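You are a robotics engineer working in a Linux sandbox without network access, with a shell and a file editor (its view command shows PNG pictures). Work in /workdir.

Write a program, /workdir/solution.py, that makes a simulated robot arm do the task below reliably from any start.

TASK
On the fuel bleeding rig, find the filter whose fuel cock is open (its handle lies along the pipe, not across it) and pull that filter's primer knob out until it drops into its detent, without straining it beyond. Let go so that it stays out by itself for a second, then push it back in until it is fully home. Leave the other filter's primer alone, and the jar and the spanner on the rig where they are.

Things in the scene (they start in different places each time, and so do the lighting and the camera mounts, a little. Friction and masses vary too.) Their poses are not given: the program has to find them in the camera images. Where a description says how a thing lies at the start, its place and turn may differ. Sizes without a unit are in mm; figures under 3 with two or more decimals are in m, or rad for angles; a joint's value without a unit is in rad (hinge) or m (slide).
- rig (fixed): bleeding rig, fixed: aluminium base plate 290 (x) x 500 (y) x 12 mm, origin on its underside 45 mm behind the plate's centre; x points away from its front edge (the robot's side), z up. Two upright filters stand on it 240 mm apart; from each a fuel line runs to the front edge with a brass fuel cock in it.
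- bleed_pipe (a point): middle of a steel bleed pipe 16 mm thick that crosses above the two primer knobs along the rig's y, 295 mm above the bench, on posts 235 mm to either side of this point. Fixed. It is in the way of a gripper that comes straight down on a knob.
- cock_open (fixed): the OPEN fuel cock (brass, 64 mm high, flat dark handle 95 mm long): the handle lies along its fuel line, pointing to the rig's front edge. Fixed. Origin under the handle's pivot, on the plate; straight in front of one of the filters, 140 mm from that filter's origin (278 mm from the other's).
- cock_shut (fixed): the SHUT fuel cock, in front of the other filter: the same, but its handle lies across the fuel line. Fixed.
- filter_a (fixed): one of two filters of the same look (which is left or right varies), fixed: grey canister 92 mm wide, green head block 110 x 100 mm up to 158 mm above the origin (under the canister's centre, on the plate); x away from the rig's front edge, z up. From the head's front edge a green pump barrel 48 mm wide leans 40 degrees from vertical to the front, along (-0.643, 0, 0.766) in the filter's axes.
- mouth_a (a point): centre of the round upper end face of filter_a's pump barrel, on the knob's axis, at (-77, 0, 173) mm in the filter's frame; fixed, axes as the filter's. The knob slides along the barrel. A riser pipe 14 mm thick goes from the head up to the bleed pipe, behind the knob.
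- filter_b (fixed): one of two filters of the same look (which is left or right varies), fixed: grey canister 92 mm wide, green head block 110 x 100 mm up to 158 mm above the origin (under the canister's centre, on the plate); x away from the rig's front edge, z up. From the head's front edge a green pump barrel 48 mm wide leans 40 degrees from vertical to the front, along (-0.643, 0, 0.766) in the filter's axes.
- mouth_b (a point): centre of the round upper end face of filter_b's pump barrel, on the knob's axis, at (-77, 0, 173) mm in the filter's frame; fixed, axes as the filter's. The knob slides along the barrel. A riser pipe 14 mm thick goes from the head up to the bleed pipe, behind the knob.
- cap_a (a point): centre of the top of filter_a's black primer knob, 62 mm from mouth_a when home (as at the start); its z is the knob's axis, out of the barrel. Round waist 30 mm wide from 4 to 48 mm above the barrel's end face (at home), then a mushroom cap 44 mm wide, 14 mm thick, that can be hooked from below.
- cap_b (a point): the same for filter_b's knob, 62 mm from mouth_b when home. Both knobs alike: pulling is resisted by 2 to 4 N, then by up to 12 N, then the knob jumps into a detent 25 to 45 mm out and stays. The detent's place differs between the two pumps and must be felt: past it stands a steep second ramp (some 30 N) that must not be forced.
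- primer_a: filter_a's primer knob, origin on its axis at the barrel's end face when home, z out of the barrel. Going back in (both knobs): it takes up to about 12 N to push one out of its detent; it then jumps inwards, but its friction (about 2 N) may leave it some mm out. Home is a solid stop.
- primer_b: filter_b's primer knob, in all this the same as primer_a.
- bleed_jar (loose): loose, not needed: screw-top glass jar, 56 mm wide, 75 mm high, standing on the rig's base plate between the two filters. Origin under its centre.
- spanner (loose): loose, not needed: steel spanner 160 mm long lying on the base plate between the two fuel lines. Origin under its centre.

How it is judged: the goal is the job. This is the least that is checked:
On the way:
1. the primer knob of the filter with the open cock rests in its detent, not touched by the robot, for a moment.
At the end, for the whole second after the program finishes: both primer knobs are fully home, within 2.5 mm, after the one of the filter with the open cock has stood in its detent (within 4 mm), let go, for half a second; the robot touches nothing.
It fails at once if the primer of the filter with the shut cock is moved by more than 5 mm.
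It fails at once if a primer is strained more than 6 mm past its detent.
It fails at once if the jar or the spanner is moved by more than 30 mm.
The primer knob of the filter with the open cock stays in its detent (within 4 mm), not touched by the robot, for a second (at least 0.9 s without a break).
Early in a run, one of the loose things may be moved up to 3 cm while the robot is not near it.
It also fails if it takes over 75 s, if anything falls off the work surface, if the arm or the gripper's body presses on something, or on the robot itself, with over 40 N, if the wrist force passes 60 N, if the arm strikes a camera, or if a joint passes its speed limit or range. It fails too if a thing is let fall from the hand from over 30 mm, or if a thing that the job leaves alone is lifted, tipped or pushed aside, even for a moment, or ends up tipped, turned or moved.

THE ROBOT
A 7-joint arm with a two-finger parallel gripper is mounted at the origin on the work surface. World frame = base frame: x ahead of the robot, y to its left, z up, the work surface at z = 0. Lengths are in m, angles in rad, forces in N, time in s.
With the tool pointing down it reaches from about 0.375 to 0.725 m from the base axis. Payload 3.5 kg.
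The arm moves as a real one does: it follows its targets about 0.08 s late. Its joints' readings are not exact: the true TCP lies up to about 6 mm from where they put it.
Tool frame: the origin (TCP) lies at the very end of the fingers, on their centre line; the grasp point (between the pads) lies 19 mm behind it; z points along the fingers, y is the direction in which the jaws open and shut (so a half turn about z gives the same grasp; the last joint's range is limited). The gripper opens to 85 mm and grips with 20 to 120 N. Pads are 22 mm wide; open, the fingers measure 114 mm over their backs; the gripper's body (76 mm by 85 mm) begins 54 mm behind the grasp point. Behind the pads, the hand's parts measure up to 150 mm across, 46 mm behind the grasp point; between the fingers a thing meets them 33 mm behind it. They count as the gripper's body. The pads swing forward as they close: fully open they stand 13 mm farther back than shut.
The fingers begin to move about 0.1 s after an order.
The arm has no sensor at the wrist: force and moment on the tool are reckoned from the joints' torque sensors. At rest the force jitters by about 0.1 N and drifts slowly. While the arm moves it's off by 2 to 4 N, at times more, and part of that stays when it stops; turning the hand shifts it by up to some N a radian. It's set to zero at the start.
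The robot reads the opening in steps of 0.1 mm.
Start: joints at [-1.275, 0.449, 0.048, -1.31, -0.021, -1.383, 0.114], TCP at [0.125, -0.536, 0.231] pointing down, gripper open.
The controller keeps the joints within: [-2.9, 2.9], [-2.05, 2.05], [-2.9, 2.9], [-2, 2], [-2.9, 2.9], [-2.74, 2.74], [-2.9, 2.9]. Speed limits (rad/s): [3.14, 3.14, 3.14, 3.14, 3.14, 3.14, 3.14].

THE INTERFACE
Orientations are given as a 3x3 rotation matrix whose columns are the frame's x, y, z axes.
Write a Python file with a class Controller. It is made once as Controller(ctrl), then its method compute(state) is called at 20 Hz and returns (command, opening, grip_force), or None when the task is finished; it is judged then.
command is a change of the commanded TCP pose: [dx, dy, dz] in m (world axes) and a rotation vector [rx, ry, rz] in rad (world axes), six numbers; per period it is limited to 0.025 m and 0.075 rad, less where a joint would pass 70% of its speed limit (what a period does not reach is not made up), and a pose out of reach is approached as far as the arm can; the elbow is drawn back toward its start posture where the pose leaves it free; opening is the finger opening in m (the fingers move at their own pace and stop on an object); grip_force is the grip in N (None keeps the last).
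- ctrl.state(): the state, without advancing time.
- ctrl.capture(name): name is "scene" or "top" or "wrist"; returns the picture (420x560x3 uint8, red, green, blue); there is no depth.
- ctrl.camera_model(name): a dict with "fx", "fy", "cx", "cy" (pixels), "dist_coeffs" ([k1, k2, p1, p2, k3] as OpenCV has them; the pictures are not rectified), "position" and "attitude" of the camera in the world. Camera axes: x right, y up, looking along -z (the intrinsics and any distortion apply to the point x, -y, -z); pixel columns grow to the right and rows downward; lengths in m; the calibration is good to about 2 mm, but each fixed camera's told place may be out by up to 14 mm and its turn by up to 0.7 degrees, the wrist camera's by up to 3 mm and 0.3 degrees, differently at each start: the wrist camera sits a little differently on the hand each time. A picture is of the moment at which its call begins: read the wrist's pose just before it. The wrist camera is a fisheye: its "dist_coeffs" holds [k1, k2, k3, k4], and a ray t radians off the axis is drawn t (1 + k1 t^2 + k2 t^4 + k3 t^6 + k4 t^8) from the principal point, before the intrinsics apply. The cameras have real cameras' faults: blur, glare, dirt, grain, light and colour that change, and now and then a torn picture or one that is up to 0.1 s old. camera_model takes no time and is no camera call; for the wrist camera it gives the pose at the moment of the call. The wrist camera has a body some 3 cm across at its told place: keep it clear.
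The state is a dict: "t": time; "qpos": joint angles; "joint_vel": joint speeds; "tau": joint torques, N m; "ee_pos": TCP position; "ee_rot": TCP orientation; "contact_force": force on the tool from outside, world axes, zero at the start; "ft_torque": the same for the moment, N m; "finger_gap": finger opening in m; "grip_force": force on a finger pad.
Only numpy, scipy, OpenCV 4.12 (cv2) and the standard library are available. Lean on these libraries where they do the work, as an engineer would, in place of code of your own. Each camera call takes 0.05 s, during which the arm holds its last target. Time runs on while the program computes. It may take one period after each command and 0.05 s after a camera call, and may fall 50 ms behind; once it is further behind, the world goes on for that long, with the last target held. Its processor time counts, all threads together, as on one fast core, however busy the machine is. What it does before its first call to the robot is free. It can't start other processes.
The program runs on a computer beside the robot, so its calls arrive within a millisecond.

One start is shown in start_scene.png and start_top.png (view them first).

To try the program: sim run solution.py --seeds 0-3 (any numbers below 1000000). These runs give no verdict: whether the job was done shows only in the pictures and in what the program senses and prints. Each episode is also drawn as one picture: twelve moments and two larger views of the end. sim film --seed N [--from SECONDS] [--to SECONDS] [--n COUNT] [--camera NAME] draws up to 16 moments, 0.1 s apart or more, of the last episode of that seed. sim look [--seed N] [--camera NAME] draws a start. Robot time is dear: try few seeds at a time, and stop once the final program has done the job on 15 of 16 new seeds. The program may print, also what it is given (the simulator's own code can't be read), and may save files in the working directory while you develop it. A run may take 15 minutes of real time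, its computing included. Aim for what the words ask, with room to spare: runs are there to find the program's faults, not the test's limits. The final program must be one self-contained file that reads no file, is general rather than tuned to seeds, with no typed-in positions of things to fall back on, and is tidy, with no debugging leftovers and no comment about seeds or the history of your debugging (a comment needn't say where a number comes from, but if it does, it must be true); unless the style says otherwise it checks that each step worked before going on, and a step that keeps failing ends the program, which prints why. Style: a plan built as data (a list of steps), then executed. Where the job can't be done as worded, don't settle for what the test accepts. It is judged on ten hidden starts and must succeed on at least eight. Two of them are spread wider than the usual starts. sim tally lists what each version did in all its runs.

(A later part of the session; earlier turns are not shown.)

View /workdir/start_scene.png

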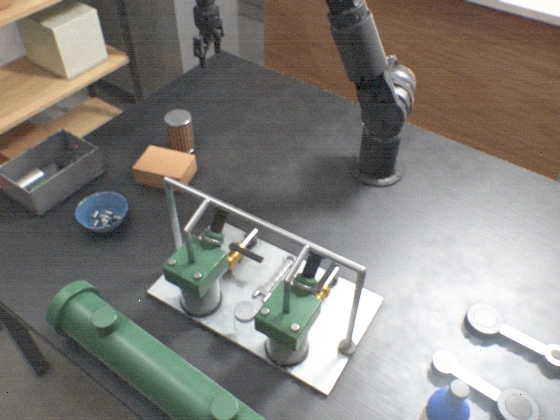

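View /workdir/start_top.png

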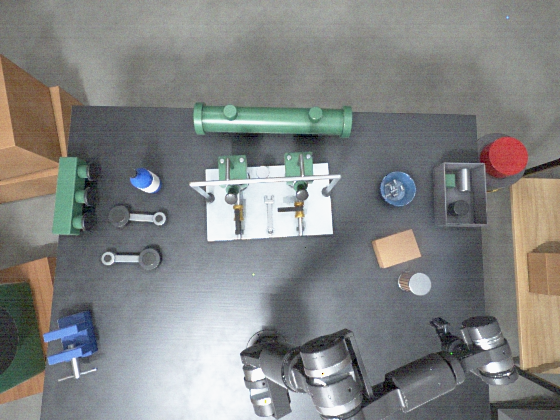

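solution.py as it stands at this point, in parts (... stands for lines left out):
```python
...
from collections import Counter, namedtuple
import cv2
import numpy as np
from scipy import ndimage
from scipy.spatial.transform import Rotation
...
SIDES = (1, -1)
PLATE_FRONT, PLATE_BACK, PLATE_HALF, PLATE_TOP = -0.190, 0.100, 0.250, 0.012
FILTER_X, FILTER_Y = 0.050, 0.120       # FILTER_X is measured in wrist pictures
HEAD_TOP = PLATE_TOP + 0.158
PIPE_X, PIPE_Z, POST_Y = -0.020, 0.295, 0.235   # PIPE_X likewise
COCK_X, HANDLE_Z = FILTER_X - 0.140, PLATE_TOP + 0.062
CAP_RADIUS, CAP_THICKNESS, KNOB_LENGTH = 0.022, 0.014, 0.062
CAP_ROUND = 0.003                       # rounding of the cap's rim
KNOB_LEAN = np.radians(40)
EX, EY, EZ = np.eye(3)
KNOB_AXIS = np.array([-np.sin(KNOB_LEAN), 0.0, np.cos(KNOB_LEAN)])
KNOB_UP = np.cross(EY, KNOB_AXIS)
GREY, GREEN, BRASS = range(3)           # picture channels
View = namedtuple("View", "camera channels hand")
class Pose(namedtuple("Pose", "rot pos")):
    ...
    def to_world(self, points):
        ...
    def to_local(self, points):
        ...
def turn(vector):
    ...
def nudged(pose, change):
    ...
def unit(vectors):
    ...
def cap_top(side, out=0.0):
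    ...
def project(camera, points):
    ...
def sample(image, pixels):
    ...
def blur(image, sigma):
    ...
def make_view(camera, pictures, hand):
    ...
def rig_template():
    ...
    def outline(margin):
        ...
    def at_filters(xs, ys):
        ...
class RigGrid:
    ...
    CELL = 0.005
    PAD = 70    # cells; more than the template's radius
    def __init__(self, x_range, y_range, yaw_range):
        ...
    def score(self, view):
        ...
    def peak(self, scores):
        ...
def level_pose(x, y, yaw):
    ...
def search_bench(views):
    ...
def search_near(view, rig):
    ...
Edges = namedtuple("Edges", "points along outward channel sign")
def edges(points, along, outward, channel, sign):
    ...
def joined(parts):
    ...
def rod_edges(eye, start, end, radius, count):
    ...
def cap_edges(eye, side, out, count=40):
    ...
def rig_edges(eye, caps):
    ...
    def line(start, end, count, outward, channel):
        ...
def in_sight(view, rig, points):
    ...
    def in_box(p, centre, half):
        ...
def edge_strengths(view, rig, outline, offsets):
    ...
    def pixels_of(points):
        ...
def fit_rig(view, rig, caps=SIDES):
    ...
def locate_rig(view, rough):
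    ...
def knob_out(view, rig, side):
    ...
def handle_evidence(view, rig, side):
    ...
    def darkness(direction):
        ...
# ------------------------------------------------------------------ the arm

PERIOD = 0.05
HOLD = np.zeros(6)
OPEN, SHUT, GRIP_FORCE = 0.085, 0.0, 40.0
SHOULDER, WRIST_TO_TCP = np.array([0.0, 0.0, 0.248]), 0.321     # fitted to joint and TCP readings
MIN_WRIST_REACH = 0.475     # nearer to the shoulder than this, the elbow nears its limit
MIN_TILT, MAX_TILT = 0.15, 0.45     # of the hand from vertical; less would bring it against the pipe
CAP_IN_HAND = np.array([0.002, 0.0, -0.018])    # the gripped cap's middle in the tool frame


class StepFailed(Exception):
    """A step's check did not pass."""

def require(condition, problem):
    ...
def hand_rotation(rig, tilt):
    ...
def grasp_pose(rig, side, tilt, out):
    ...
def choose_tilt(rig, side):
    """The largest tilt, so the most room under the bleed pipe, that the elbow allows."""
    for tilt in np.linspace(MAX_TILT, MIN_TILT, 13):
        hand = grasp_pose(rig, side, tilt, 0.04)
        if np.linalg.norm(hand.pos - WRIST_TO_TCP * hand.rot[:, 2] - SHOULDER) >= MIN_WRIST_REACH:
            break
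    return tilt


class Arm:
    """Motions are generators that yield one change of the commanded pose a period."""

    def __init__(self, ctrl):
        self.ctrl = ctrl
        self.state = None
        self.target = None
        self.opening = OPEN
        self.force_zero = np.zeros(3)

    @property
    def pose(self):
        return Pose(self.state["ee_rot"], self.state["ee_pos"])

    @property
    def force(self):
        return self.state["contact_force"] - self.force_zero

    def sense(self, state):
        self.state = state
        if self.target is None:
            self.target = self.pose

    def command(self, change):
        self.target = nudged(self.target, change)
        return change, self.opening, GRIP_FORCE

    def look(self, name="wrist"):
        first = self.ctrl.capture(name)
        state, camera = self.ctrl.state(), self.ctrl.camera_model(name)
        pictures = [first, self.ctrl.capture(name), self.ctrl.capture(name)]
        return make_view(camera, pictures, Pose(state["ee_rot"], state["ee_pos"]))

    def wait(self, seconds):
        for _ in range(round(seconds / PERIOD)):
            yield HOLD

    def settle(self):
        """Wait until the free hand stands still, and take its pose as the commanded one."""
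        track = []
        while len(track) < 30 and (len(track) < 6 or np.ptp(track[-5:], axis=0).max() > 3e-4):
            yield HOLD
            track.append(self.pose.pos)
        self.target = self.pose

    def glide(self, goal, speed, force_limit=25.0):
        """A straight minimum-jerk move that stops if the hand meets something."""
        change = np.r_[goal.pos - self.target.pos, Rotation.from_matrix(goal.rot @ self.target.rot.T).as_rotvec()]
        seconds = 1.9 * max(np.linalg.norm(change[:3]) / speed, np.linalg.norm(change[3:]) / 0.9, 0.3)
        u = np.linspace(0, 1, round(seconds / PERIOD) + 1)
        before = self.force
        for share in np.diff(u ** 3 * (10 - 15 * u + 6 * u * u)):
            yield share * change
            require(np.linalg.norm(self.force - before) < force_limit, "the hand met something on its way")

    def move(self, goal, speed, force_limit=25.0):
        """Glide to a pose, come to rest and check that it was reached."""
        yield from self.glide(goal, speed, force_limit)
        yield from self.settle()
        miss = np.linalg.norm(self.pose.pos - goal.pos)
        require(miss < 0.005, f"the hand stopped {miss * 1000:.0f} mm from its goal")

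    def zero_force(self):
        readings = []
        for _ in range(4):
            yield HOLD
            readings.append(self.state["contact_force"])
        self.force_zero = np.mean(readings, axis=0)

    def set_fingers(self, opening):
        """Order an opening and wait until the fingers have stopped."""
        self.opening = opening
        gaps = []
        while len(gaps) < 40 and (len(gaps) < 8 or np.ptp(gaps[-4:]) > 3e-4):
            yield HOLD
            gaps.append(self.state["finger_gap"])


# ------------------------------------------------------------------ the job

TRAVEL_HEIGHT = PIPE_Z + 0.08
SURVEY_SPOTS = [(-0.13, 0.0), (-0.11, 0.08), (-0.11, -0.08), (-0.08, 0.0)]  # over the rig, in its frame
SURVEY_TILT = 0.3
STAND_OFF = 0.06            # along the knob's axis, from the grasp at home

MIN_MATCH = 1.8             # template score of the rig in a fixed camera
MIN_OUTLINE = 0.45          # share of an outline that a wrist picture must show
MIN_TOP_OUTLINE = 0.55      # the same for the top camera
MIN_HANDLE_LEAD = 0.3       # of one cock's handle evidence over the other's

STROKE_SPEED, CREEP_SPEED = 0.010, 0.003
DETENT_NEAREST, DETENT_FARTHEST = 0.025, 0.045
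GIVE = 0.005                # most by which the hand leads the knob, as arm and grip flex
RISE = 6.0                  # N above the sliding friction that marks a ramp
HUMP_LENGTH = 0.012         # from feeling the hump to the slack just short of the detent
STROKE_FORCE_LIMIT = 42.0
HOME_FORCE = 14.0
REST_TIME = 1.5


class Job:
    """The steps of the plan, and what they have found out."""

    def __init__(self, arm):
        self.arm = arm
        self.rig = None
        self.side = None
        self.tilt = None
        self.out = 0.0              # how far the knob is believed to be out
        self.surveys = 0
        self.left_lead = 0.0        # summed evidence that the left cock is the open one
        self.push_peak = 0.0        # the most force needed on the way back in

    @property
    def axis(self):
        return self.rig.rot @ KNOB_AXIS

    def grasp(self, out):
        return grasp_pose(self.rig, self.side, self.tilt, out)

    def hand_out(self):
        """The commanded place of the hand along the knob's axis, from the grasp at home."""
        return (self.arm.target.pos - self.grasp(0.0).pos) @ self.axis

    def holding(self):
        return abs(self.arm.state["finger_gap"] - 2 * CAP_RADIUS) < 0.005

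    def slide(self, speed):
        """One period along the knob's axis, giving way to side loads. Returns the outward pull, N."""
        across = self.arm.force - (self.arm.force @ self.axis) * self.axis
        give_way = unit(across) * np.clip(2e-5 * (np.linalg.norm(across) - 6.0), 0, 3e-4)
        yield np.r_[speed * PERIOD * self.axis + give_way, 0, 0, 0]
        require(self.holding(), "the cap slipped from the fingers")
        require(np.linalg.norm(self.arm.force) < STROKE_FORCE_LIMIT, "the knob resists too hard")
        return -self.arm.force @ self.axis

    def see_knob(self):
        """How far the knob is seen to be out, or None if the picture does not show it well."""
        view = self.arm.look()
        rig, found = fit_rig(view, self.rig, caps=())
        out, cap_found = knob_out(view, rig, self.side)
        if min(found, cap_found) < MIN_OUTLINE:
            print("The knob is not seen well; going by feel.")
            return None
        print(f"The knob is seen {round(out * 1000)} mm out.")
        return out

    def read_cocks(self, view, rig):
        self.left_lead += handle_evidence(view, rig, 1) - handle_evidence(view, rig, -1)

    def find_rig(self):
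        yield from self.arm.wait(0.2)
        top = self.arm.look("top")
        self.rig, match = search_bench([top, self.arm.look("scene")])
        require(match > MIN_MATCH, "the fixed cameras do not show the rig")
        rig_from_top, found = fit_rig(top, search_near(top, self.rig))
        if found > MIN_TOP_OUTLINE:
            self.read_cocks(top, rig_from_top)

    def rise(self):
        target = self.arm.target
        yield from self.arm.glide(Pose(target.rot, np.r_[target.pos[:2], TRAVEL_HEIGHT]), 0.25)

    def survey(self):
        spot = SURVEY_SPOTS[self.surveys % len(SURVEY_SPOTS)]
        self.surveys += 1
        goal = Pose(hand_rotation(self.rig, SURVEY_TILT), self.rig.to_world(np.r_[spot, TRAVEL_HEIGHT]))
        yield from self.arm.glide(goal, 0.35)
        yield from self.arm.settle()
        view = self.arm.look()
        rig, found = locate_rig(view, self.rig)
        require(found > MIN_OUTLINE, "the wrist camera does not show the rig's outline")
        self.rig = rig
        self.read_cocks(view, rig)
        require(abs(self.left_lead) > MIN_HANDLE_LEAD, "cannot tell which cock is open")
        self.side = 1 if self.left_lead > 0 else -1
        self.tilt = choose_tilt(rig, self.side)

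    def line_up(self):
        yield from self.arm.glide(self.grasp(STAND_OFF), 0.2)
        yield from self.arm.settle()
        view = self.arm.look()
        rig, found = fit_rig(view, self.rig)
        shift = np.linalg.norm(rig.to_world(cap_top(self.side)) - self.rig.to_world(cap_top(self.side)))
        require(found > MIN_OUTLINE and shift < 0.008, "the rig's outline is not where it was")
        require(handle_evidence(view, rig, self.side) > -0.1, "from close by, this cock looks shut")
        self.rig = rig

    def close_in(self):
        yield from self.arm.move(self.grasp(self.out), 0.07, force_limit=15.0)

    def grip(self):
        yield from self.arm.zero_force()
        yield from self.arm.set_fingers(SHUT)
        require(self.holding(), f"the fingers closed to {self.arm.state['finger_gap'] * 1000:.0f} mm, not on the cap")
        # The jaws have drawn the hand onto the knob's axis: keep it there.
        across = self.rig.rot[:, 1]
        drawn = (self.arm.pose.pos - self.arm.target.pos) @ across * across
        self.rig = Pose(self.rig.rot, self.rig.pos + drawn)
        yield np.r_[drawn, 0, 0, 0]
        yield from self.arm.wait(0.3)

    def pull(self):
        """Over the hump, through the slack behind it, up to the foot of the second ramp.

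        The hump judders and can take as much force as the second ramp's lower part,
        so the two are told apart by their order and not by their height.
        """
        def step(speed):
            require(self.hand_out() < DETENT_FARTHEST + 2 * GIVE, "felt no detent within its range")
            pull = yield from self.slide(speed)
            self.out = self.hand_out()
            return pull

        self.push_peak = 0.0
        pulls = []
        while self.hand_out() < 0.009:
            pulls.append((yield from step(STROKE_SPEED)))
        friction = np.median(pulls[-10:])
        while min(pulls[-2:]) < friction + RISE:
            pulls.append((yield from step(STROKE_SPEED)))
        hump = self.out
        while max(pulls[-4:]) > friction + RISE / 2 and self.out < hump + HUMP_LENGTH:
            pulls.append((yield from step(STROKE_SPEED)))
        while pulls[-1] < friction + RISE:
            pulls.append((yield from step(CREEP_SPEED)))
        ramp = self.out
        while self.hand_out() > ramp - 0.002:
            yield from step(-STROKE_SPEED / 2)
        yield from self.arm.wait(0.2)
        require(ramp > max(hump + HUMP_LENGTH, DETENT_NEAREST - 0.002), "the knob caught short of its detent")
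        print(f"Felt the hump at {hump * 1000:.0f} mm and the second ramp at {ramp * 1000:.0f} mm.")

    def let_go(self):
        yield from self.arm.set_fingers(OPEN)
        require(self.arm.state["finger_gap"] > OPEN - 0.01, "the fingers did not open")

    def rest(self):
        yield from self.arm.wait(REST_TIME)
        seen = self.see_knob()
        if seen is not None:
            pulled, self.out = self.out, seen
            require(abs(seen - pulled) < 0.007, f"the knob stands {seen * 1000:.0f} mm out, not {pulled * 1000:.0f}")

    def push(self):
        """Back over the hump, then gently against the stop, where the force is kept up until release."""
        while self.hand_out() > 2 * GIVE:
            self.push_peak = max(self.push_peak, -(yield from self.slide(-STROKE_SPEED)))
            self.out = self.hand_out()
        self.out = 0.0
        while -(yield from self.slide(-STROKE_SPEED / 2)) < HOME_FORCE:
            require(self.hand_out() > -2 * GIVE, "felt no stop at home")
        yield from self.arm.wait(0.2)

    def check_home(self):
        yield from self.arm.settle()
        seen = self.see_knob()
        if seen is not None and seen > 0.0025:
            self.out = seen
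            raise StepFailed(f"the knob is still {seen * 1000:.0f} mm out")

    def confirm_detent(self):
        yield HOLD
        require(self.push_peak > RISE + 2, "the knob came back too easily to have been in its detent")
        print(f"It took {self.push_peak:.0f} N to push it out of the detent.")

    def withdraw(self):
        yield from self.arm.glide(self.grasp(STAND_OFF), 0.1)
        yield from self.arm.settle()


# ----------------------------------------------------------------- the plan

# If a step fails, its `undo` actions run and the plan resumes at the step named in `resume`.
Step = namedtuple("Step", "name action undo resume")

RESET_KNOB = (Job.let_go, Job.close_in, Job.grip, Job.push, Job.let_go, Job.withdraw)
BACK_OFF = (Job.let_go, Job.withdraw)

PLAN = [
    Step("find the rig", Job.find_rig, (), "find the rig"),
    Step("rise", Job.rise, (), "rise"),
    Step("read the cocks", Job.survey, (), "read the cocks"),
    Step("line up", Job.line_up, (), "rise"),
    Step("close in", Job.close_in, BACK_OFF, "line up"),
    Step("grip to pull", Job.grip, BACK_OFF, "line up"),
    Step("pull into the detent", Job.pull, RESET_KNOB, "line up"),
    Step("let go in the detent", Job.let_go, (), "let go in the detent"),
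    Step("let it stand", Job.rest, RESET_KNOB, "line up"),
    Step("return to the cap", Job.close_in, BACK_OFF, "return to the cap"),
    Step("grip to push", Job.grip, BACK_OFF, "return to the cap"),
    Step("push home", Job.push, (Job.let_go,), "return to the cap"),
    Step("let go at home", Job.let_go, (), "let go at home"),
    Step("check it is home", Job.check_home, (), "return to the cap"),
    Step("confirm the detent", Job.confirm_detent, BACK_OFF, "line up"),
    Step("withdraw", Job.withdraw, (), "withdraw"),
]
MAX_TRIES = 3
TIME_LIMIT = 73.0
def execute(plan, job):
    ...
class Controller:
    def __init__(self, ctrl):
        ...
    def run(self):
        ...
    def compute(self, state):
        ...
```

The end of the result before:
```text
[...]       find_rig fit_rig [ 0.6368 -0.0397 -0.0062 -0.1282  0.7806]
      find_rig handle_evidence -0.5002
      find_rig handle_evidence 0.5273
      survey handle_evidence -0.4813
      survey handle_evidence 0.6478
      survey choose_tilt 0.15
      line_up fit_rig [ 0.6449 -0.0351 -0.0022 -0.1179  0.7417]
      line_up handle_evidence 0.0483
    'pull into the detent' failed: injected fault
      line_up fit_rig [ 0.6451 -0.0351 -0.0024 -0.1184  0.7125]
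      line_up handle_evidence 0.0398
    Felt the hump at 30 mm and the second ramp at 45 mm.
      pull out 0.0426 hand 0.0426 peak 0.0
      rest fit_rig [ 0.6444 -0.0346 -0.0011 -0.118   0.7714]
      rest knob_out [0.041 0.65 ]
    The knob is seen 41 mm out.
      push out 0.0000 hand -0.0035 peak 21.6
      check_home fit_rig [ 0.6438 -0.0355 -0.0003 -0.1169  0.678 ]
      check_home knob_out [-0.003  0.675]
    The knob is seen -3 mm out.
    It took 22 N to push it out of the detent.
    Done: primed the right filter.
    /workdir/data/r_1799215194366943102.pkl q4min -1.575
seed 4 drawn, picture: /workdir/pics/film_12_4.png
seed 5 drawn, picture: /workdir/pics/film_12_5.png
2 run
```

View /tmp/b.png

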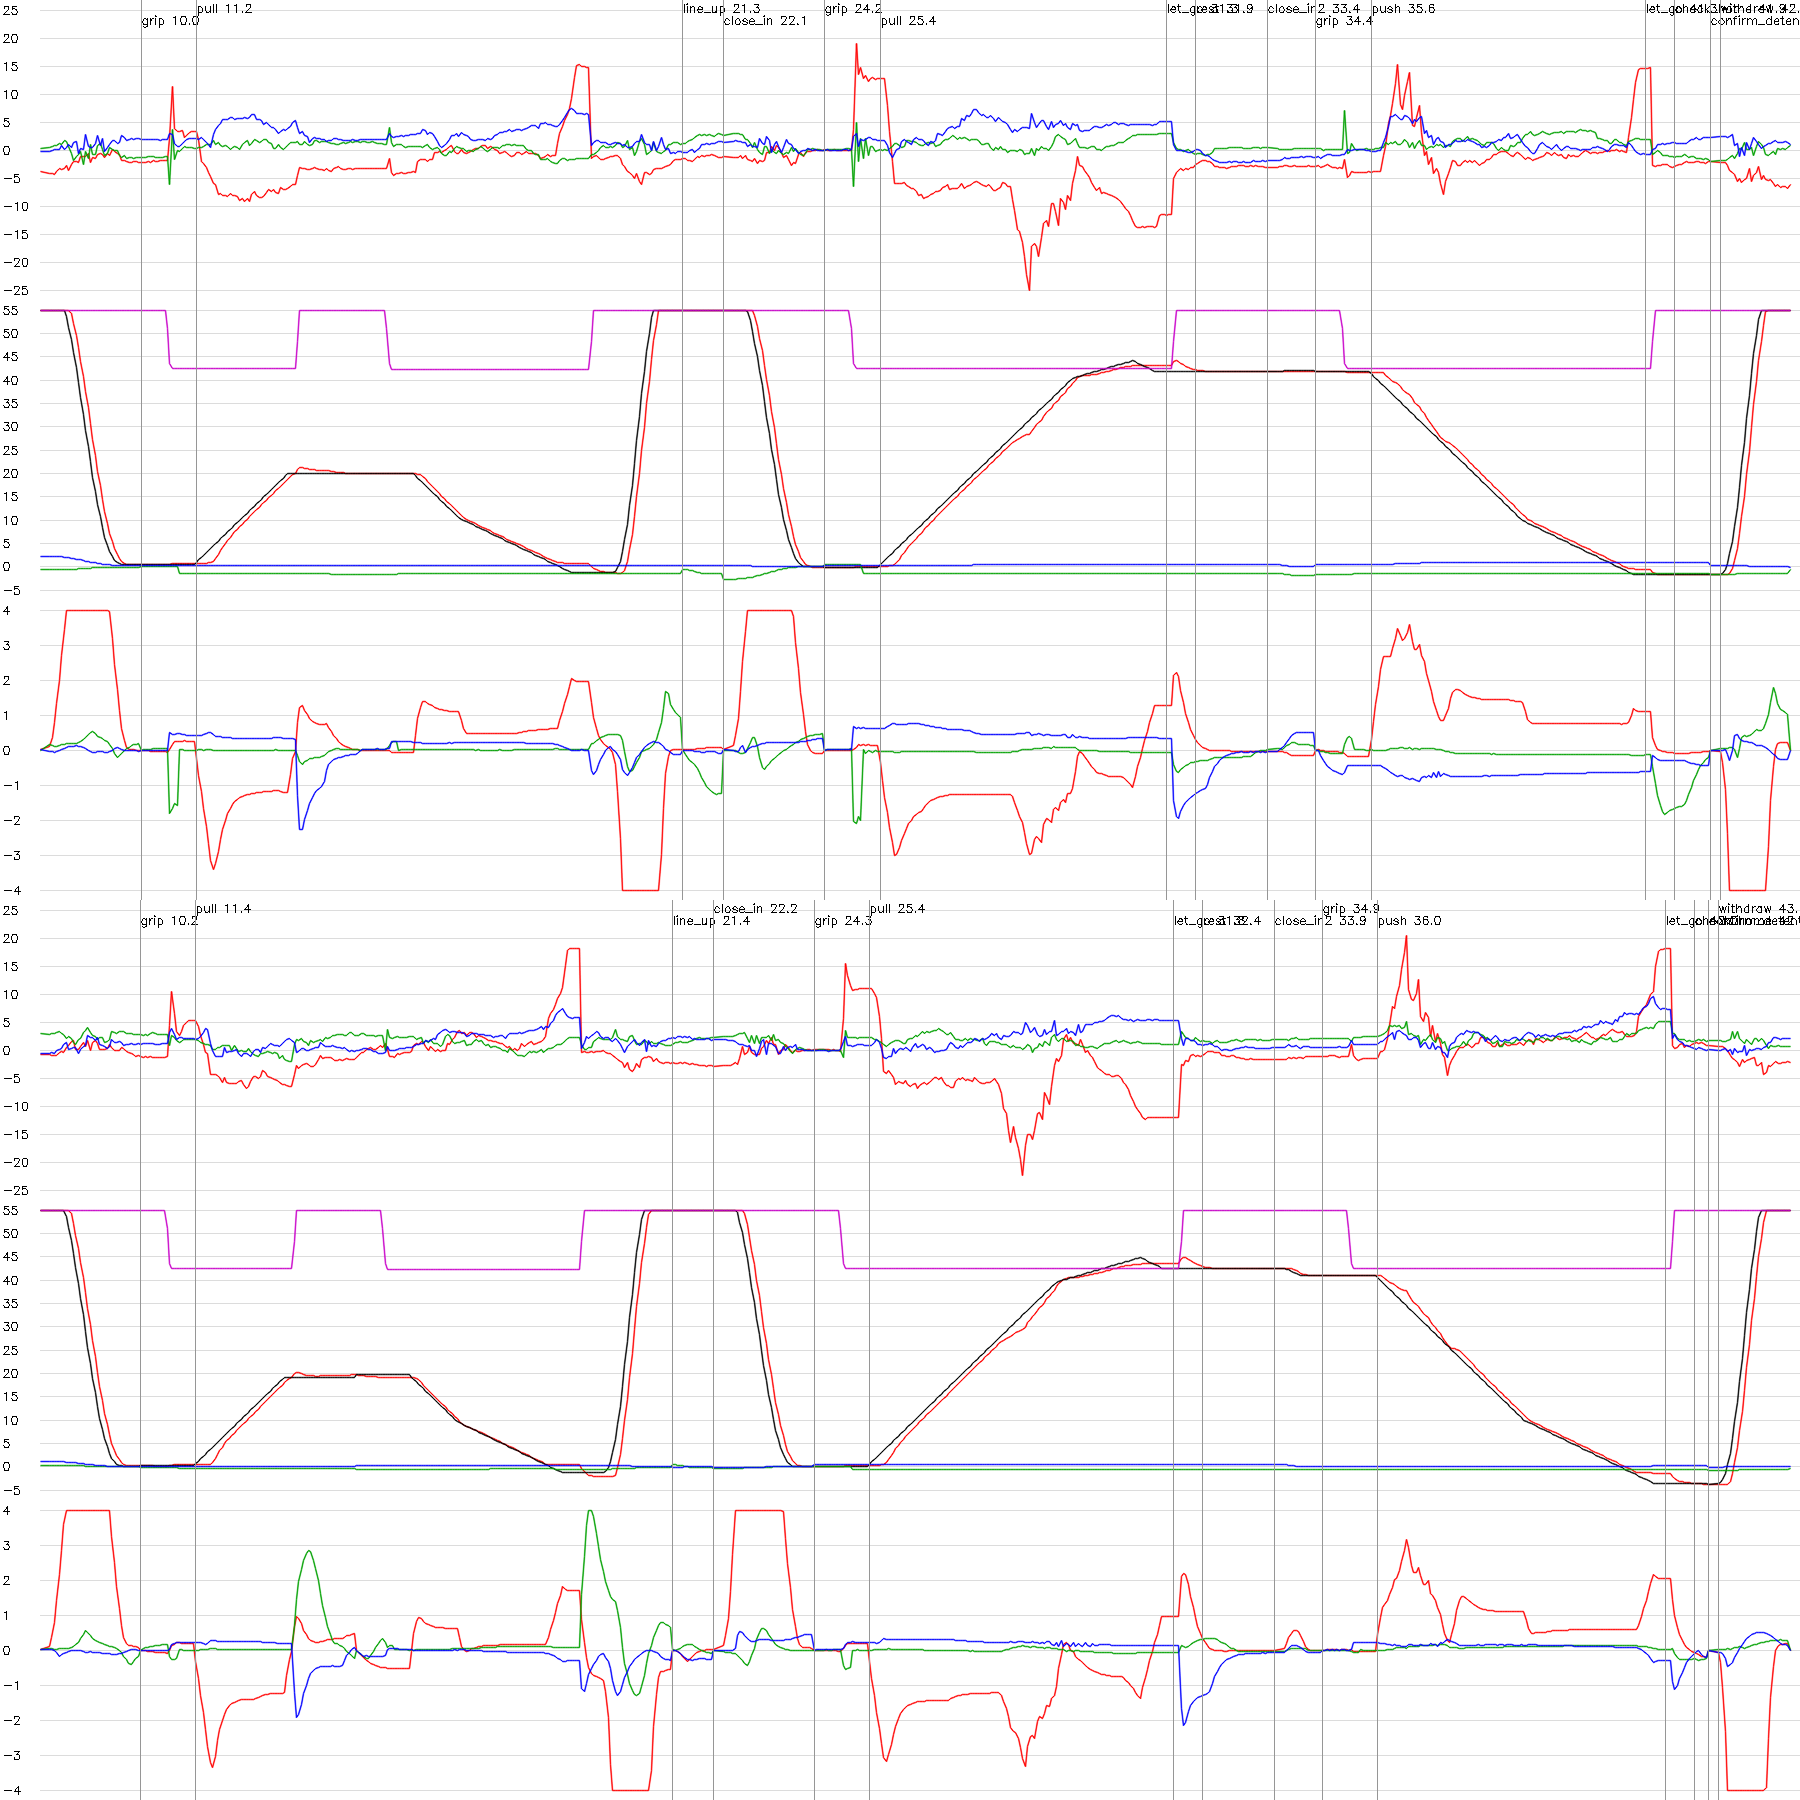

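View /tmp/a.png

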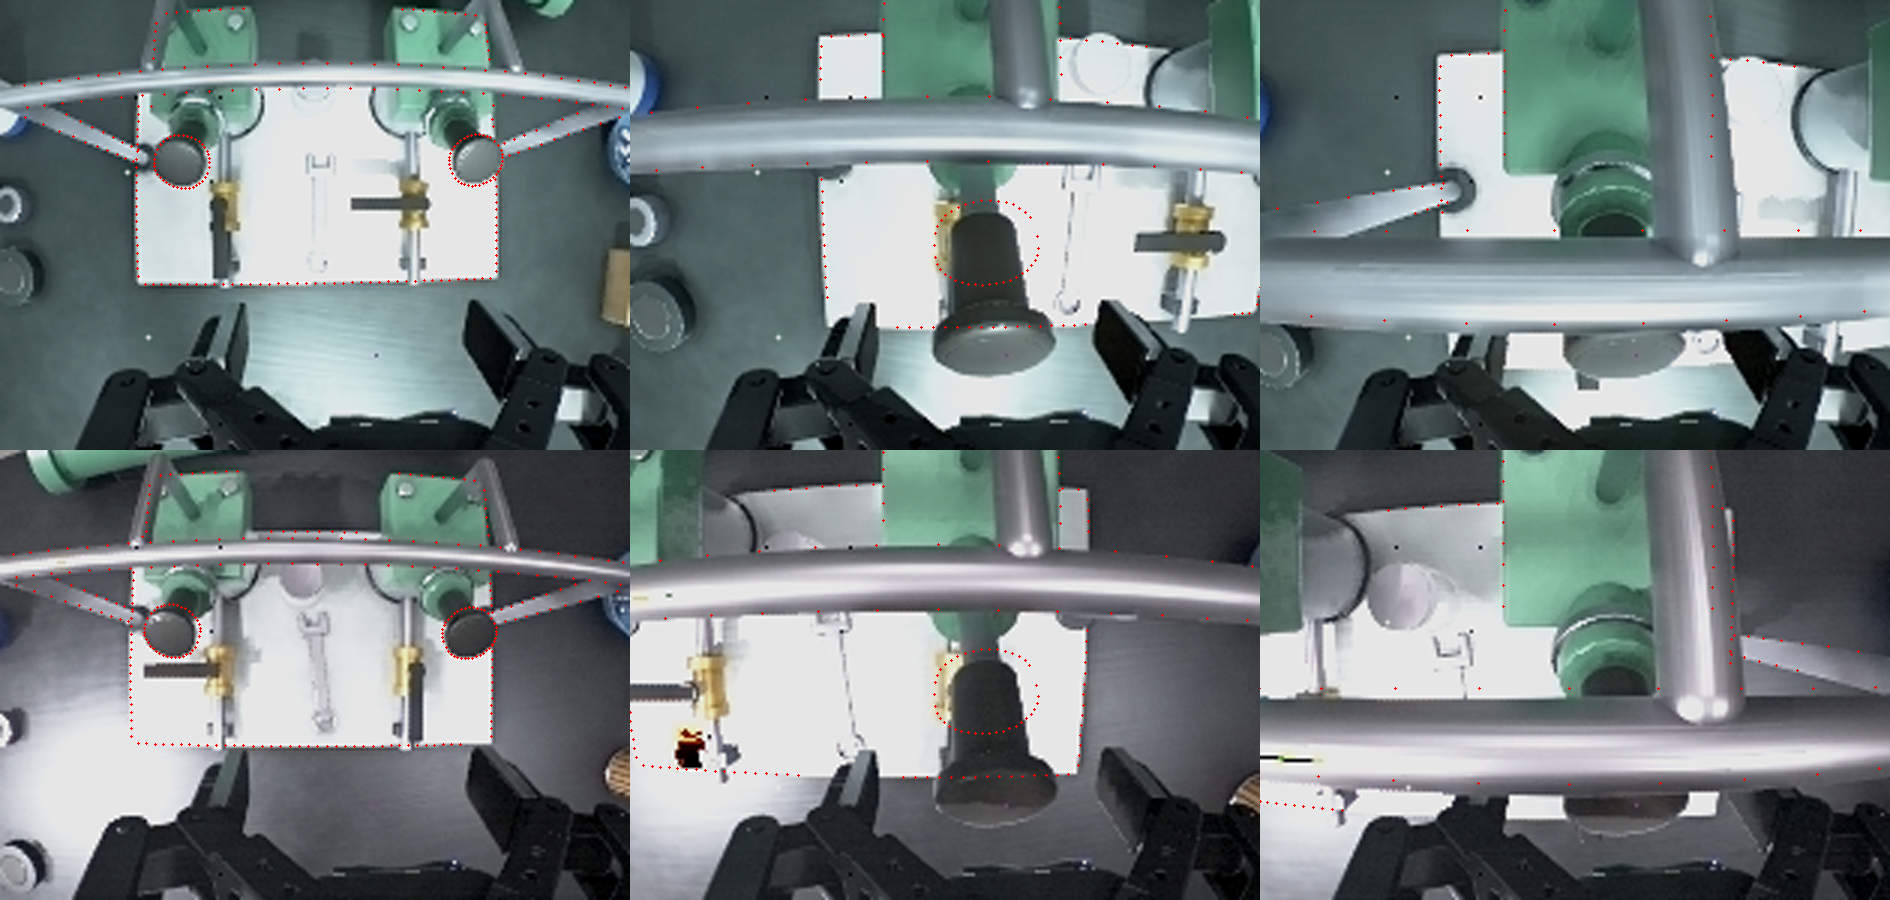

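```bash
cd /workdir; python3 - <<'E'
s=open('solution.py').read()
def rep(a,b):
    global s
    assert s.count(a)==1,a
    s=s.replace(a,b)
rep('''    Step("check it is home", Job.check_home, (), "return to the cap"),
    Step("confirm the detent", Job.confirm_detent, BACK_OFF, "line up"),
    Step("withdraw", Job.withdraw, (), "withdraw"),
''','''    Step("withdraw", Job.withdraw, (), "withdraw"),
    Step("check it is home", Job.check_home, (), "return to the cap"),
    Step("confirm the detent", Job.confirm_detent, (), "line up"),
''')
rep('''    def check_home(self):
        yield from self.arm.settle()
''','''    def withdraw(self):
        yield from self.arm.glide(self.grasp(STAND_OFF), 0.1)
        yield from self.arm.settle()

    def check_home(self):
        yield from self.arm.wait(0.2)
''')
rep('''out of the detent.")

    def withdraw(self):
        yield from self.arm.glide(self.grasp(STAND_OFF), 0.1)
        yield from self.arm.settle()
''','''out of the detent.")
''')
rep("self.side) > -0.1,","self.side) > -0.25,")
rep("# of the hand from vertical; less would bring it against the pipe","# of the hand from vertical; the less, the nearer it is to the pipe")
rep("# most by which the hand leads the knob, as arm and grip flex","# allowance for the hand leading the knob, as arm and grip flex")
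open('solution.py','w').write(s)
E
python3 -m pyflakes solution.py 2>/dev/null; sed -n '300,$p' solution.py; sim run solution.py --seeds 200-207
```

```text
        for _ in range(6):
            robust = weight / (1 + ((miss - jacobian @ change) / (0.25 * reach)) ** 2)
            change = np.linalg.solve(jacobian.T @ (robust[:, None] * jacobian) + prior,
                                     jacobian.T @ (robust * miss) + prior @ level)
        rig = nudged(rig, change)
    return rig, float(np.mean((np.abs(miss - jacobian @ change) < 0.8) & (weight > 0.1)))


def locate_rig(view, rough):
    """The best of several edge fits started round a rough pose, as `fit_rig` returns it."""
    starts = [search_near(view, rough), rough]
    starts += [Pose(rough.rot, rough.pos + 0.018 * d) for d in (EX, -EX, EY, -EY)]
    return max((fit_rig(view, start) for start in starts), key=lambda fit: fit[1])


def knob_out(view, rig, side):
    """How far a knob is seen to be out, and the share of its cap's outline found there."""
    eye = rig.to_local(view.camera["position"])
    outs = np.arange(-0.010, 0.056, 0.001)
    outline = joined(cap_edges(eye, side, out) for out in outs)
    strength = edge_strengths(view, rig, outline, np.zeros(1))[2].reshape(len(outs), -1)
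    best = np.argmax(np.sqrt(strength).mean(axis=1))
    return outs[best], float(np.mean(strength[best] > 5))


def handle_evidence(view, rig, side):
    """Darkness of a handle along the side's fuel line, less that of one across it (-1 to 1)."""
    def darkness(direction):
        pivot = np.array([COCK_X, side * FILTER_Y, HANDLE_Z])
        strip = pivot + np.linspace(0.035, 0.075, 9)[:, None] * direction
        flank = 0.022 * np.cross(EZ, direction)
        pixels = project(view.camera, rig.to_world(np.stack([strip, strip + flank, strip - flank])))
        middle, *flanks = sample(view.channels[GREY], pixels) + 5
        return max(float(np.median(1 - middle / np.mean(flanks, axis=0))), 0.0)

    return darkness(-EX) - max(darkness(EY), darkness(-EY))


# ------------------------------------------------------------------ the arm

PERIOD = 0.05
HOLD = np.zeros(6)
OPEN, SHUT, GRIP_FORCE = 0.085, 0.0, 40.0
SHOULDER, WRIST_TO_TCP = np.array([0.0, 0.0, 0.248]), 0.321     # fitted to joint and TCP readings
MIN_WRIST_REACH = 0.475     # nearer to the shoulder than this, the elbow nears its limit
MIN_TILT, MAX_TILT = 0.15, 0.45     # of the hand from vertical; the less, the nearer it is to the pipe
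CAP_IN_HAND = np.array([0.002, 0.0, -0.018])    # the gripped cap's middle in the tool frame


class StepFailed(Exception):
    """A step's check did not pass."""


def require(condition, problem):
    if not condition:
        raise StepFailed(problem)


def hand_rotation(rig, tilt):
    """Fingers down and tilted towards the rig's back, jaws across the rig, camera at the back."""
    fingers = np.array([np.sin(tilt), 0.0, -np.cos(tilt)])
    return rig.rot @ np.column_stack([np.cross(-EY, fingers), -EY, fingers])


def grasp_pose(rig, side, tilt, out):
    """The hand's pose round the cap of a knob that is `out` from home."""
    rot = hand_rotation(rig, tilt)
    return Pose(rot, rig.to_world(cap_top(side, out - CAP_THICKNESS / 2)) - rot @ CAP_IN_HAND)


def choose_tilt(rig, side):
    """The largest tilt, so the most room under the bleed pipe, that the elbow allows."""
    for tilt in np.linspace(MAX_TILT, MIN_TILT, 13):
        hand = grasp_pose(rig, side, tilt, 0.04)
        if np.linalg.norm(hand.pos - WRIST_TO_TCP * hand.rot[:, 2] - SHOULDER) >= MIN_WRIST_REACH:
            break
    return tilt


class Arm:
    """Motions are generators that yield one change of the commanded pose a period."""

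    def __init__(self, ctrl):
        self.ctrl = ctrl
        self.state = None
        self.target = None
        self.opening = OPEN
        self.force_zero = np.zeros(3)

    @property
    def pose(self):
        return Pose(self.state["ee_rot"], self.state["ee_pos"])

    @property
    def force(self):
        return self.state["contact_force"] - self.force_zero

    def sense(self, state):
        self.state = state
        if self.target is None:
            self.target = self.pose

    def command(self, change):
        self.target = nudged(self.target, change)
        return change, self.opening, GRIP_FORCE

    def look(self, name="wrist"):
        first = self.ctrl.capture(name)
        state, camera = self.ctrl.state(), self.ctrl.camera_model(name)
        pictures = [first, self.ctrl.capture(name), self.ctrl.capture(name)]
        return make_view(camera, pictures, Pose(state["ee_rot"], state["ee_pos"]))

    def wait(self, seconds):
        for _ in range(round(seconds / PERIOD)):
            yield HOLD

    def settle(self):
        """Wait until the free hand stands still, and take its pose as the commanded one."""
        track = []
        while len(track) < 30 and (len(track) < 6 or np.ptp(track[-5:], axis=0).max() > 3e-4):
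            yield HOLD
            track.append(self.pose.pos)
        self.target = self.pose

    def glide(self, goal, speed, force_limit=25.0):
        """A straight minimum-jerk move that stops if the hand meets something."""
        change = np.r_[goal.pos - self.target.pos, Rotation.from_matrix(goal.rot @ self.target.rot.T).as_rotvec()]
        seconds = 1.9 * max(np.linalg.norm(change[:3]) / speed, np.linalg.norm(change[3:]) / 0.9, 0.3)
        u = np.linspace(0, 1, round(seconds / PERIOD) + 1)
        before = self.force
        for share in np.diff(u ** 3 * (10 - 15 * u + 6 * u * u)):
            yield share * change
            require(np.linalg.norm(self.force - before) < force_limit, "the hand met something on its way")

    def move(self, goal, speed, force_limit=25.0):
        """Glide to a pose, come to rest and check that it was reached."""
        yield from self.glide(goal, speed, force_limit)
        yield from self.settle()
        miss = np.linalg.norm(self.pose.pos - goal.pos)
        require(miss < 0.005, f"the hand stopped {miss * 1000:.0f} mm from its goal")

    def zero_force(self):
        readings = []
        for _ in range(4):
            yield HOLD
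            readings.append(self.state["contact_force"])
        self.force_zero = np.mean(readings, axis=0)

    def set_fingers(self, opening):
        """Order an opening and wait until the fingers have stopped."""
        self.opening = opening
        gaps = []
        while len(gaps) < 40 and (len(gaps) < 8 or np.ptp(gaps[-4:]) > 3e-4):
            yield HOLD
            gaps.append(self.state["finger_gap"])


# ------------------------------------------------------------------ the job

TRAVEL_HEIGHT = PIPE_Z + 0.08
SURVEY_SPOTS = [(-0.13, 0.0), (-0.11, 0.08), (-0.11, -0.08), (-0.08, 0.0)]  # over the rig, in its frame
SURVEY_TILT = 0.3
STAND_OFF = 0.06            # along the knob's axis, from the grasp at home

MIN_MATCH = 1.8             # template score of the rig in a fixed camera
MIN_OUTLINE = 0.45          # share of an outline that a wrist picture must show
MIN_TOP_OUTLINE = 0.55      # the same for the top camera
MIN_HANDLE_LEAD = 0.3       # of one cock's handle evidence over the other's

STROKE_SPEED, CREEP_SPEED = 0.010, 0.003
DETENT_NEAREST, DETENT_FARTHEST = 0.025, 0.045
GIVE = 0.005                # allowance for the hand leading the knob, as arm and grip flex
RISE = 6.0                  # N above the sliding friction that marks a ramp
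HUMP_LENGTH = 0.012         # from feeling the hump to the slack just short of the detent
STROKE_FORCE_LIMIT = 42.0
HOME_FORCE = 14.0
REST_TIME = 1.5


class Job:
    """The steps of the plan, and what they have found out."""

    def __init__(self, arm):
        self.arm = arm
        self.rig = None
        self.side = None
        self.tilt = None
        self.out = 0.0              # how far the knob is believed to be out
        self.surveys = 0
        self.left_lead = 0.0        # summed evidence that the left cock is the open one
        self.push_peak = 0.0        # the most force needed on the way back in

    @property
    def axis(self):
        return self.rig.rot @ KNOB_AXIS

    def grasp(self, out):
        return grasp_pose(self.rig, self.side, self.tilt, out)

    def hand_out(self):
        """The commanded place of the hand along the knob's axis, from the grasp at home."""
        return (self.arm.target.pos - self.grasp(0.0).pos) @ self.axis

    def holding(self):
        return abs(self.arm.state["finger_gap"] - 2 * CAP_RADIUS) < 0.005

    def slide(self, speed):
        """One period along the knob's axis, giving way to side loads. Returns the outward pull, N."""
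        across = self.arm.force - (self.arm.force @ self.axis) * self.axis
        give_way = unit(across) * np.clip(2e-5 * (np.linalg.norm(across) - 6.0), 0, 3e-4)
        yield np.r_[speed * PERIOD * self.axis + give_way, 0, 0, 0]
        require(self.holding(), "the cap slipped from the fingers")
        require(np.linalg.norm(self.arm.force) < STROKE_FORCE_LIMIT, "the knob resists too hard")
        return -self.arm.force @ self.axis

    def see_knob(self):
        """How far the knob is seen to be out, or None if the picture does not show it well."""
        view = self.arm.look()
        rig, found = fit_rig(view, self.rig, caps=())
        out, cap_found = knob_out(view, rig, self.side)
        if min(found, cap_found) < MIN_OUTLINE:
            print("The knob is not seen well; going by feel.")
            return None
        print(f"The knob is seen {round(out * 1000)} mm out.")
        return out

    def read_cocks(self, view, rig):
        self.left_lead += handle_evidence(view, rig, 1) - handle_evidence(view, rig, -1)

    def find_rig(self):
        yield from self.arm.wait(0.2)
        top = self.arm.look("top")
        self.rig, match = search_bench([top, self.arm.look("scene")])
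        require(match > MIN_MATCH, "the fixed cameras do not show the rig")
        rig_from_top, found = fit_rig(top, search_near(top, self.rig))
        if found > MIN_TOP_OUTLINE:
            self.read_cocks(top, rig_from_top)

    def rise(self):
        target = self.arm.target
        yield from self.arm.glide(Pose(target.rot, np.r_[target.pos[:2], TRAVEL_HEIGHT]), 0.25)

    def survey(self):
        spot = SURVEY_SPOTS[self.surveys % len(SURVEY_SPOTS)]
        self.surveys += 1
        goal = Pose(hand_rotation(self.rig, SURVEY_TILT), self.rig.to_world(np.r_[spot, TRAVEL_HEIGHT]))
        yield from self.arm.glide(goal, 0.35)
        yield from self.arm.settle()
        view = self.arm.look()
        rig, found = locate_rig(view, self.rig)
        require(found > MIN_OUTLINE, "the wrist camera does not show the rig's outline")
        self.rig = rig
        self.read_cocks(view, rig)
        require(abs(self.left_lead) > MIN_HANDLE_LEAD, "cannot tell which cock is open")
        self.side = 1 if self.left_lead > 0 else -1
        self.tilt = choose_tilt(rig, self.side)

    def line_up(self):
        yield from self.arm.glide(self.grasp(STAND_OFF), 0.2)
        yield from self.arm.settle()
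        view = self.arm.look()
        rig, found = fit_rig(view, self.rig)
        shift = np.linalg.norm(rig.to_world(cap_top(self.side)) - self.rig.to_world(cap_top(self.side)))
        require(found > MIN_OUTLINE and shift < 0.008, "the rig's outline is not where it was")
        require(handle_evidence(view, rig, self.side) > -0.25, "from close by, this cock looks shut")
        self.rig = rig

    def close_in(self):
        yield from self.arm.move(self.grasp(self.out), 0.07, force_limit=15.0)

    def grip(self):
        yield from self.arm.zero_force()
        yield from self.arm.set_fingers(SHUT)
        require(self.holding(), f"the fingers closed to {self.arm.state['finger_gap'] * 1000:.0f} mm, not on the cap")
        # The jaws have drawn the hand onto the knob's axis: keep it there.
        across = self.rig.rot[:, 1]
        drawn = (self.arm.pose.pos - self.arm.target.pos) @ across * across
        self.rig = Pose(self.rig.rot, self.rig.pos + drawn)
        yield np.r_[drawn, 0, 0, 0]
        yield from self.arm.wait(0.3)

    def pull(self):
        """Over the hump, through the slack behind it, up to the foot of the second ramp.

        The hump judders and can take as much force as the second ramp's lower part,
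        so the two are told apart by their order and not by their height.
        """
        def step(speed):
            require(self.hand_out() < DETENT_FARTHEST + 2 * GIVE, "felt no detent within its range")
            pull = yield from self.slide(speed)
            self.out = self.hand_out()
            return pull

        self.push_peak = 0.0
        pulls = []
        while self.hand_out() < 0.009:
            pulls.append((yield from step(STROKE_SPEED)))
        friction = np.median(pulls[-10:])
        while min(pulls[-2:]) < friction + RISE:
            pulls.append((yield from step(STROKE_SPEED)))
        hump = self.out
        while max(pulls[-4:]) > friction + RISE / 2 and self.out < hump + HUMP_LENGTH:
            pulls.append((yield from step(STROKE_SPEED)))
        while pulls[-1] < friction + RISE:
            pulls.append((yield from step(CREEP_SPEED)))
        ramp = self.out
        while self.hand_out() > ramp - 0.002:
            yield from step(-STROKE_SPEED / 2)
        yield from self.arm.wait(0.2)
        require(ramp > max(hump + HUMP_LENGTH, DETENT_NEAREST - 0.002), "the knob caught short of its detent")
        print(f"Felt the hump at {hump * 1000:.0f} mm and the second ramp at {ramp * 1000:.0f} mm.")

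    def let_go(self):
        yield from self.arm.set_fingers(OPEN)
        require(self.arm.state["finger_gap"] > OPEN - 0.01, "the fingers did not open")

    def rest(self):
        yield from self.arm.wait(REST_TIME)
        seen = self.see_knob()
        if seen is not None:
            pulled, self.out = self.out, seen
            require(abs(seen - pulled) < 0.007, f"the knob stands {seen * 1000:.0f} mm out, not {pulled * 1000:.0f}")

    def push(self):
        """Back over the hump, then gently against the stop, where the force is kept up until release."""
        while self.hand_out() > 2 * GIVE:
            self.push_peak = max(self.push_peak, -(yield from self.slide(-STROKE_SPEED)))
            self.out = self.hand_out()
        self.out = 0.0
        while -(yield from self.slide(-STROKE_SPEED / 2)) < HOME_FORCE:
            require(self.hand_out() > -2 * GIVE, "felt no stop at home")
        yield from self.arm.wait(0.2)

    def withdraw(self):
        yield from self.arm.glide(self.grasp(STAND_OFF), 0.1)
        yield from self.arm.settle()

    def check_home(self):
        yield from self.arm.wait(0.2)
        seen = self.see_knob()
        if seen is not None and seen > 0.0025:
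            self.out = seen
            raise StepFailed(f"the knob is still {seen * 1000:.0f} mm out")

    def confirm_detent(self):
        yield HOLD
        require(self.push_peak > RISE + 2, "the knob came back too easily to have been in its detent")
        print(f"It took {self.push_peak:.0f} N to push it out of the detent.")


# ----------------------------------------------------------------- the plan

# If a step fails, its `undo` actions run and the plan resumes at the step named in `resume`.
Step = namedtuple("Step", "name action undo resume")

RESET_KNOB = (Job.let_go, Job.close_in, Job.grip, Job.push, Job.let_go, Job.withdraw)
BACK_OFF = (Job.let_go, Job.withdraw)

PLAN = [
    Step("find the rig", Job.find_rig, (), "find the rig"),
    Step("rise", Job.rise, (), "rise"),
    Step("read the cocks", Job.survey, (), "read the cocks"),
    Step("line up", Job.line_up, (), "rise"),
    Step("close in", Job.close_in, BACK_OFF, "line up"),
    Step("grip to pull", Job.grip, BACK_OFF, "line up"),
    Step("pull into the detent", Job.pull, RESET_KNOB, "line up"),
    Step("let go in the detent", Job.let_go, (), "let go in the detent"),
    Step("let it stand", Job.rest, RESET_KNOB, "line up"),
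    Step("return to the cap", Job.close_in, BACK_OFF, "return to the cap"),
    Step("grip to push", Job.grip, BACK_OFF, "return to the cap"),
    Step("push home", Job.push, (Job.let_go,), "return to the cap"),
    Step("let go at home", Job.let_go, (), "let go at home"),
    Step("withdraw", Job.withdraw, (), "withdraw"),
    Step("check it is home", Job.check_home, (), "return to the cap"),
    Step("confirm the detent", Job.confirm_detent, (), "line up"),
]
MAX_TRIES = 3
TIME_LIMIT = 73.0


def execute(plan, job):
    names = [step.name for step in plan]
    failures = Counter()
    index = 0
    while index < len(plan):
        step = plan[index]
        try:
            yield from step.action(job)
            index += 1
        except StepFailed as problem:
            print(f"'{step.name}' failed: {problem}")
            failures[step.name] += 1
            for action in step.undo:
                yield from action(job)
            require(failures[step.name] < MAX_TRIES, f"'{step.name}' keeps failing: {problem}")
            index = names.index(step.resume)


class Controller:
    def __init__(self, ctrl):
        self.arm = Arm(ctrl)
        self.job = Job(self.arm)
        self.motion = self.run()

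    def run(self):
        try:
            yield from execute(PLAN, self.job)
            print(f"Done: primed the {'left' if self.job.side > 0 else 'right'} filter.")
        except StepFailed as problem:
            print(f"Giving up: {problem}")
            yield from self.arm.set_fingers(OPEN)

    def compute(self, state):
        if state["t"] > TIME_LIMIT:
            print("Giving up: out of time")
            return None
        self.arm.sense(state)
        change = next(self.motion, None)
        return None if change is None else self.arm.command(change)
seed 200: ran (28.92 s, 0.52 s of it while the program computed)
  peaks (forces smoothed over 0.04 s; joint_speed as a share of its limit): {'wrist_N': 21.6, 'joint_speed': 0.21}
  printed:
    Felt the hump at 19 mm and the second ramp at 33 mm.
    The knob is seen 30 mm out.
    The knob is seen 0 mm out.
    It took 18 N to push it out of the detent.
    Done: primed the left filter.
seed 201: ran (30.32 s, 0.53 s of it while the program computed)
  peaks (forces smoothed over 0.04 s; joint_speed as a share of its limit): {'wrist_N': 18.26, 'joint_speed': 0.21}
  printed:
    Felt the hump at 18 mm and the second ramp at 32 mm.
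    The knob is seen 29 mm out.
    The knob is seen -1 mm out.
    It took 21 N to push it out of the detent.
    Done: primed the right filter.
seed 202: ran (30.09 s, 0.49 s of it while the program computed)
  peaks (forces smoothed over 0.04 s; joint_speed as a share of its limit): {'wrist_N': 19.92, 'joint_speed': 0.23}
  printed:
    Felt the hump at 18 mm and the second ramp at 33 mm.
    The knob is seen 30 mm out.
    The knob is seen -1 mm out.
    It took 22 N to push it out of the detent.
    Done: primed the right filter.
seed 203: ran (32.12 s, 0.53 s of it while the program computed)
  peaks (forces smoothed over 0.04 s; joint_speed as a share of its limit): {'wrist_N': 19.49, 'joint_speed': 0.21}
  printed:
    Felt the hump at 30 mm and the second ramp at 44 mm.
    The knob is seen 42 mm out.
    The knob is seen -1 mm out.
    It took 17 N to push it out of the detent.
    Done: primed the right filter.
seed 204: ran (32.26 s, 0.46 s of it while the program computed)
  peaks (forces smoothed over 0.04 s; joint_speed as a share of its limit): {'wrist_N': 21.89, 'joint_speed': 0.22}
  printed:
    Felt the hump at 29 mm and the second ramp at 45 mm.
    The knob is seen 42 mm out.
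    The knob is seen -1 mm out.
    It took 20 N to push it out of the detent.
    Done: primed the right filter.
seed 205: ran (32.12 s, 0.47 s of it while the program computed)
  peaks (forces smoothed over 0.04 s; joint_speed as a share of its limit): {'wrist_N': 19.96, 'joint_speed': 0.21}
  printed:
    Felt the hump at 30 mm and the second ramp at 45 mm.
    The knob is seen 42 mm out.
    The knob is seen -1 mm out.
    It took 19 N to push it out of the detent.
    Done: primed the right filter.
seed 206: ran (29.83 s, 0.48 s of it while the program computed)
  peaks (forces smoothed over 0.04 s; joint_speed as a share of its limit): {'wrist_N': 22.78, 'joint_speed': 0.21}
  printed:
    Felt the hump at 17 mm and the second ramp at 32 mm.
    The knob is seen 30 mm out.
    The knob is seen 0 mm out.
    It took 21 N to push it out of the detent.
    Done: primed the right filter.
seed 207: ran (30.03 s, 0.48 s of it while the program computed)
  peaks (forces smoothed over 0.04 s; joint_speed as a share of its limit): {'wrist_N': 23.53, 'joint_speed': 0.24}
  printed:
    Felt the hump at 17 mm and the second ramp at 32 mm.
    The knob is seen 30 mm out.
    The knob is seen 0 mm out.
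    It took 21 N to push it out of the detent.
    Done: primed the right filter.
seed 200 drawn, picture: /workdir/pics/film_20_200.png
seed 201 drawn, picture: /workdir/pics/film_20_201.png
seed 202 drawn, picture: /workdir/pics/film_20_202.png
seed 203 drawn, picture: /workdir/pics/film_20_203.png
seed 204 drawn, picture: /workdir/pics/film_20_204.png
seed 205 drawn, picture: /workdir/pics/film_20_205.png
seed 206 drawn, picture: /workdir/pics/film_20_206.png
seed 207 drawn, picture: /workdir/pics/film_20_207.png
8 run
```

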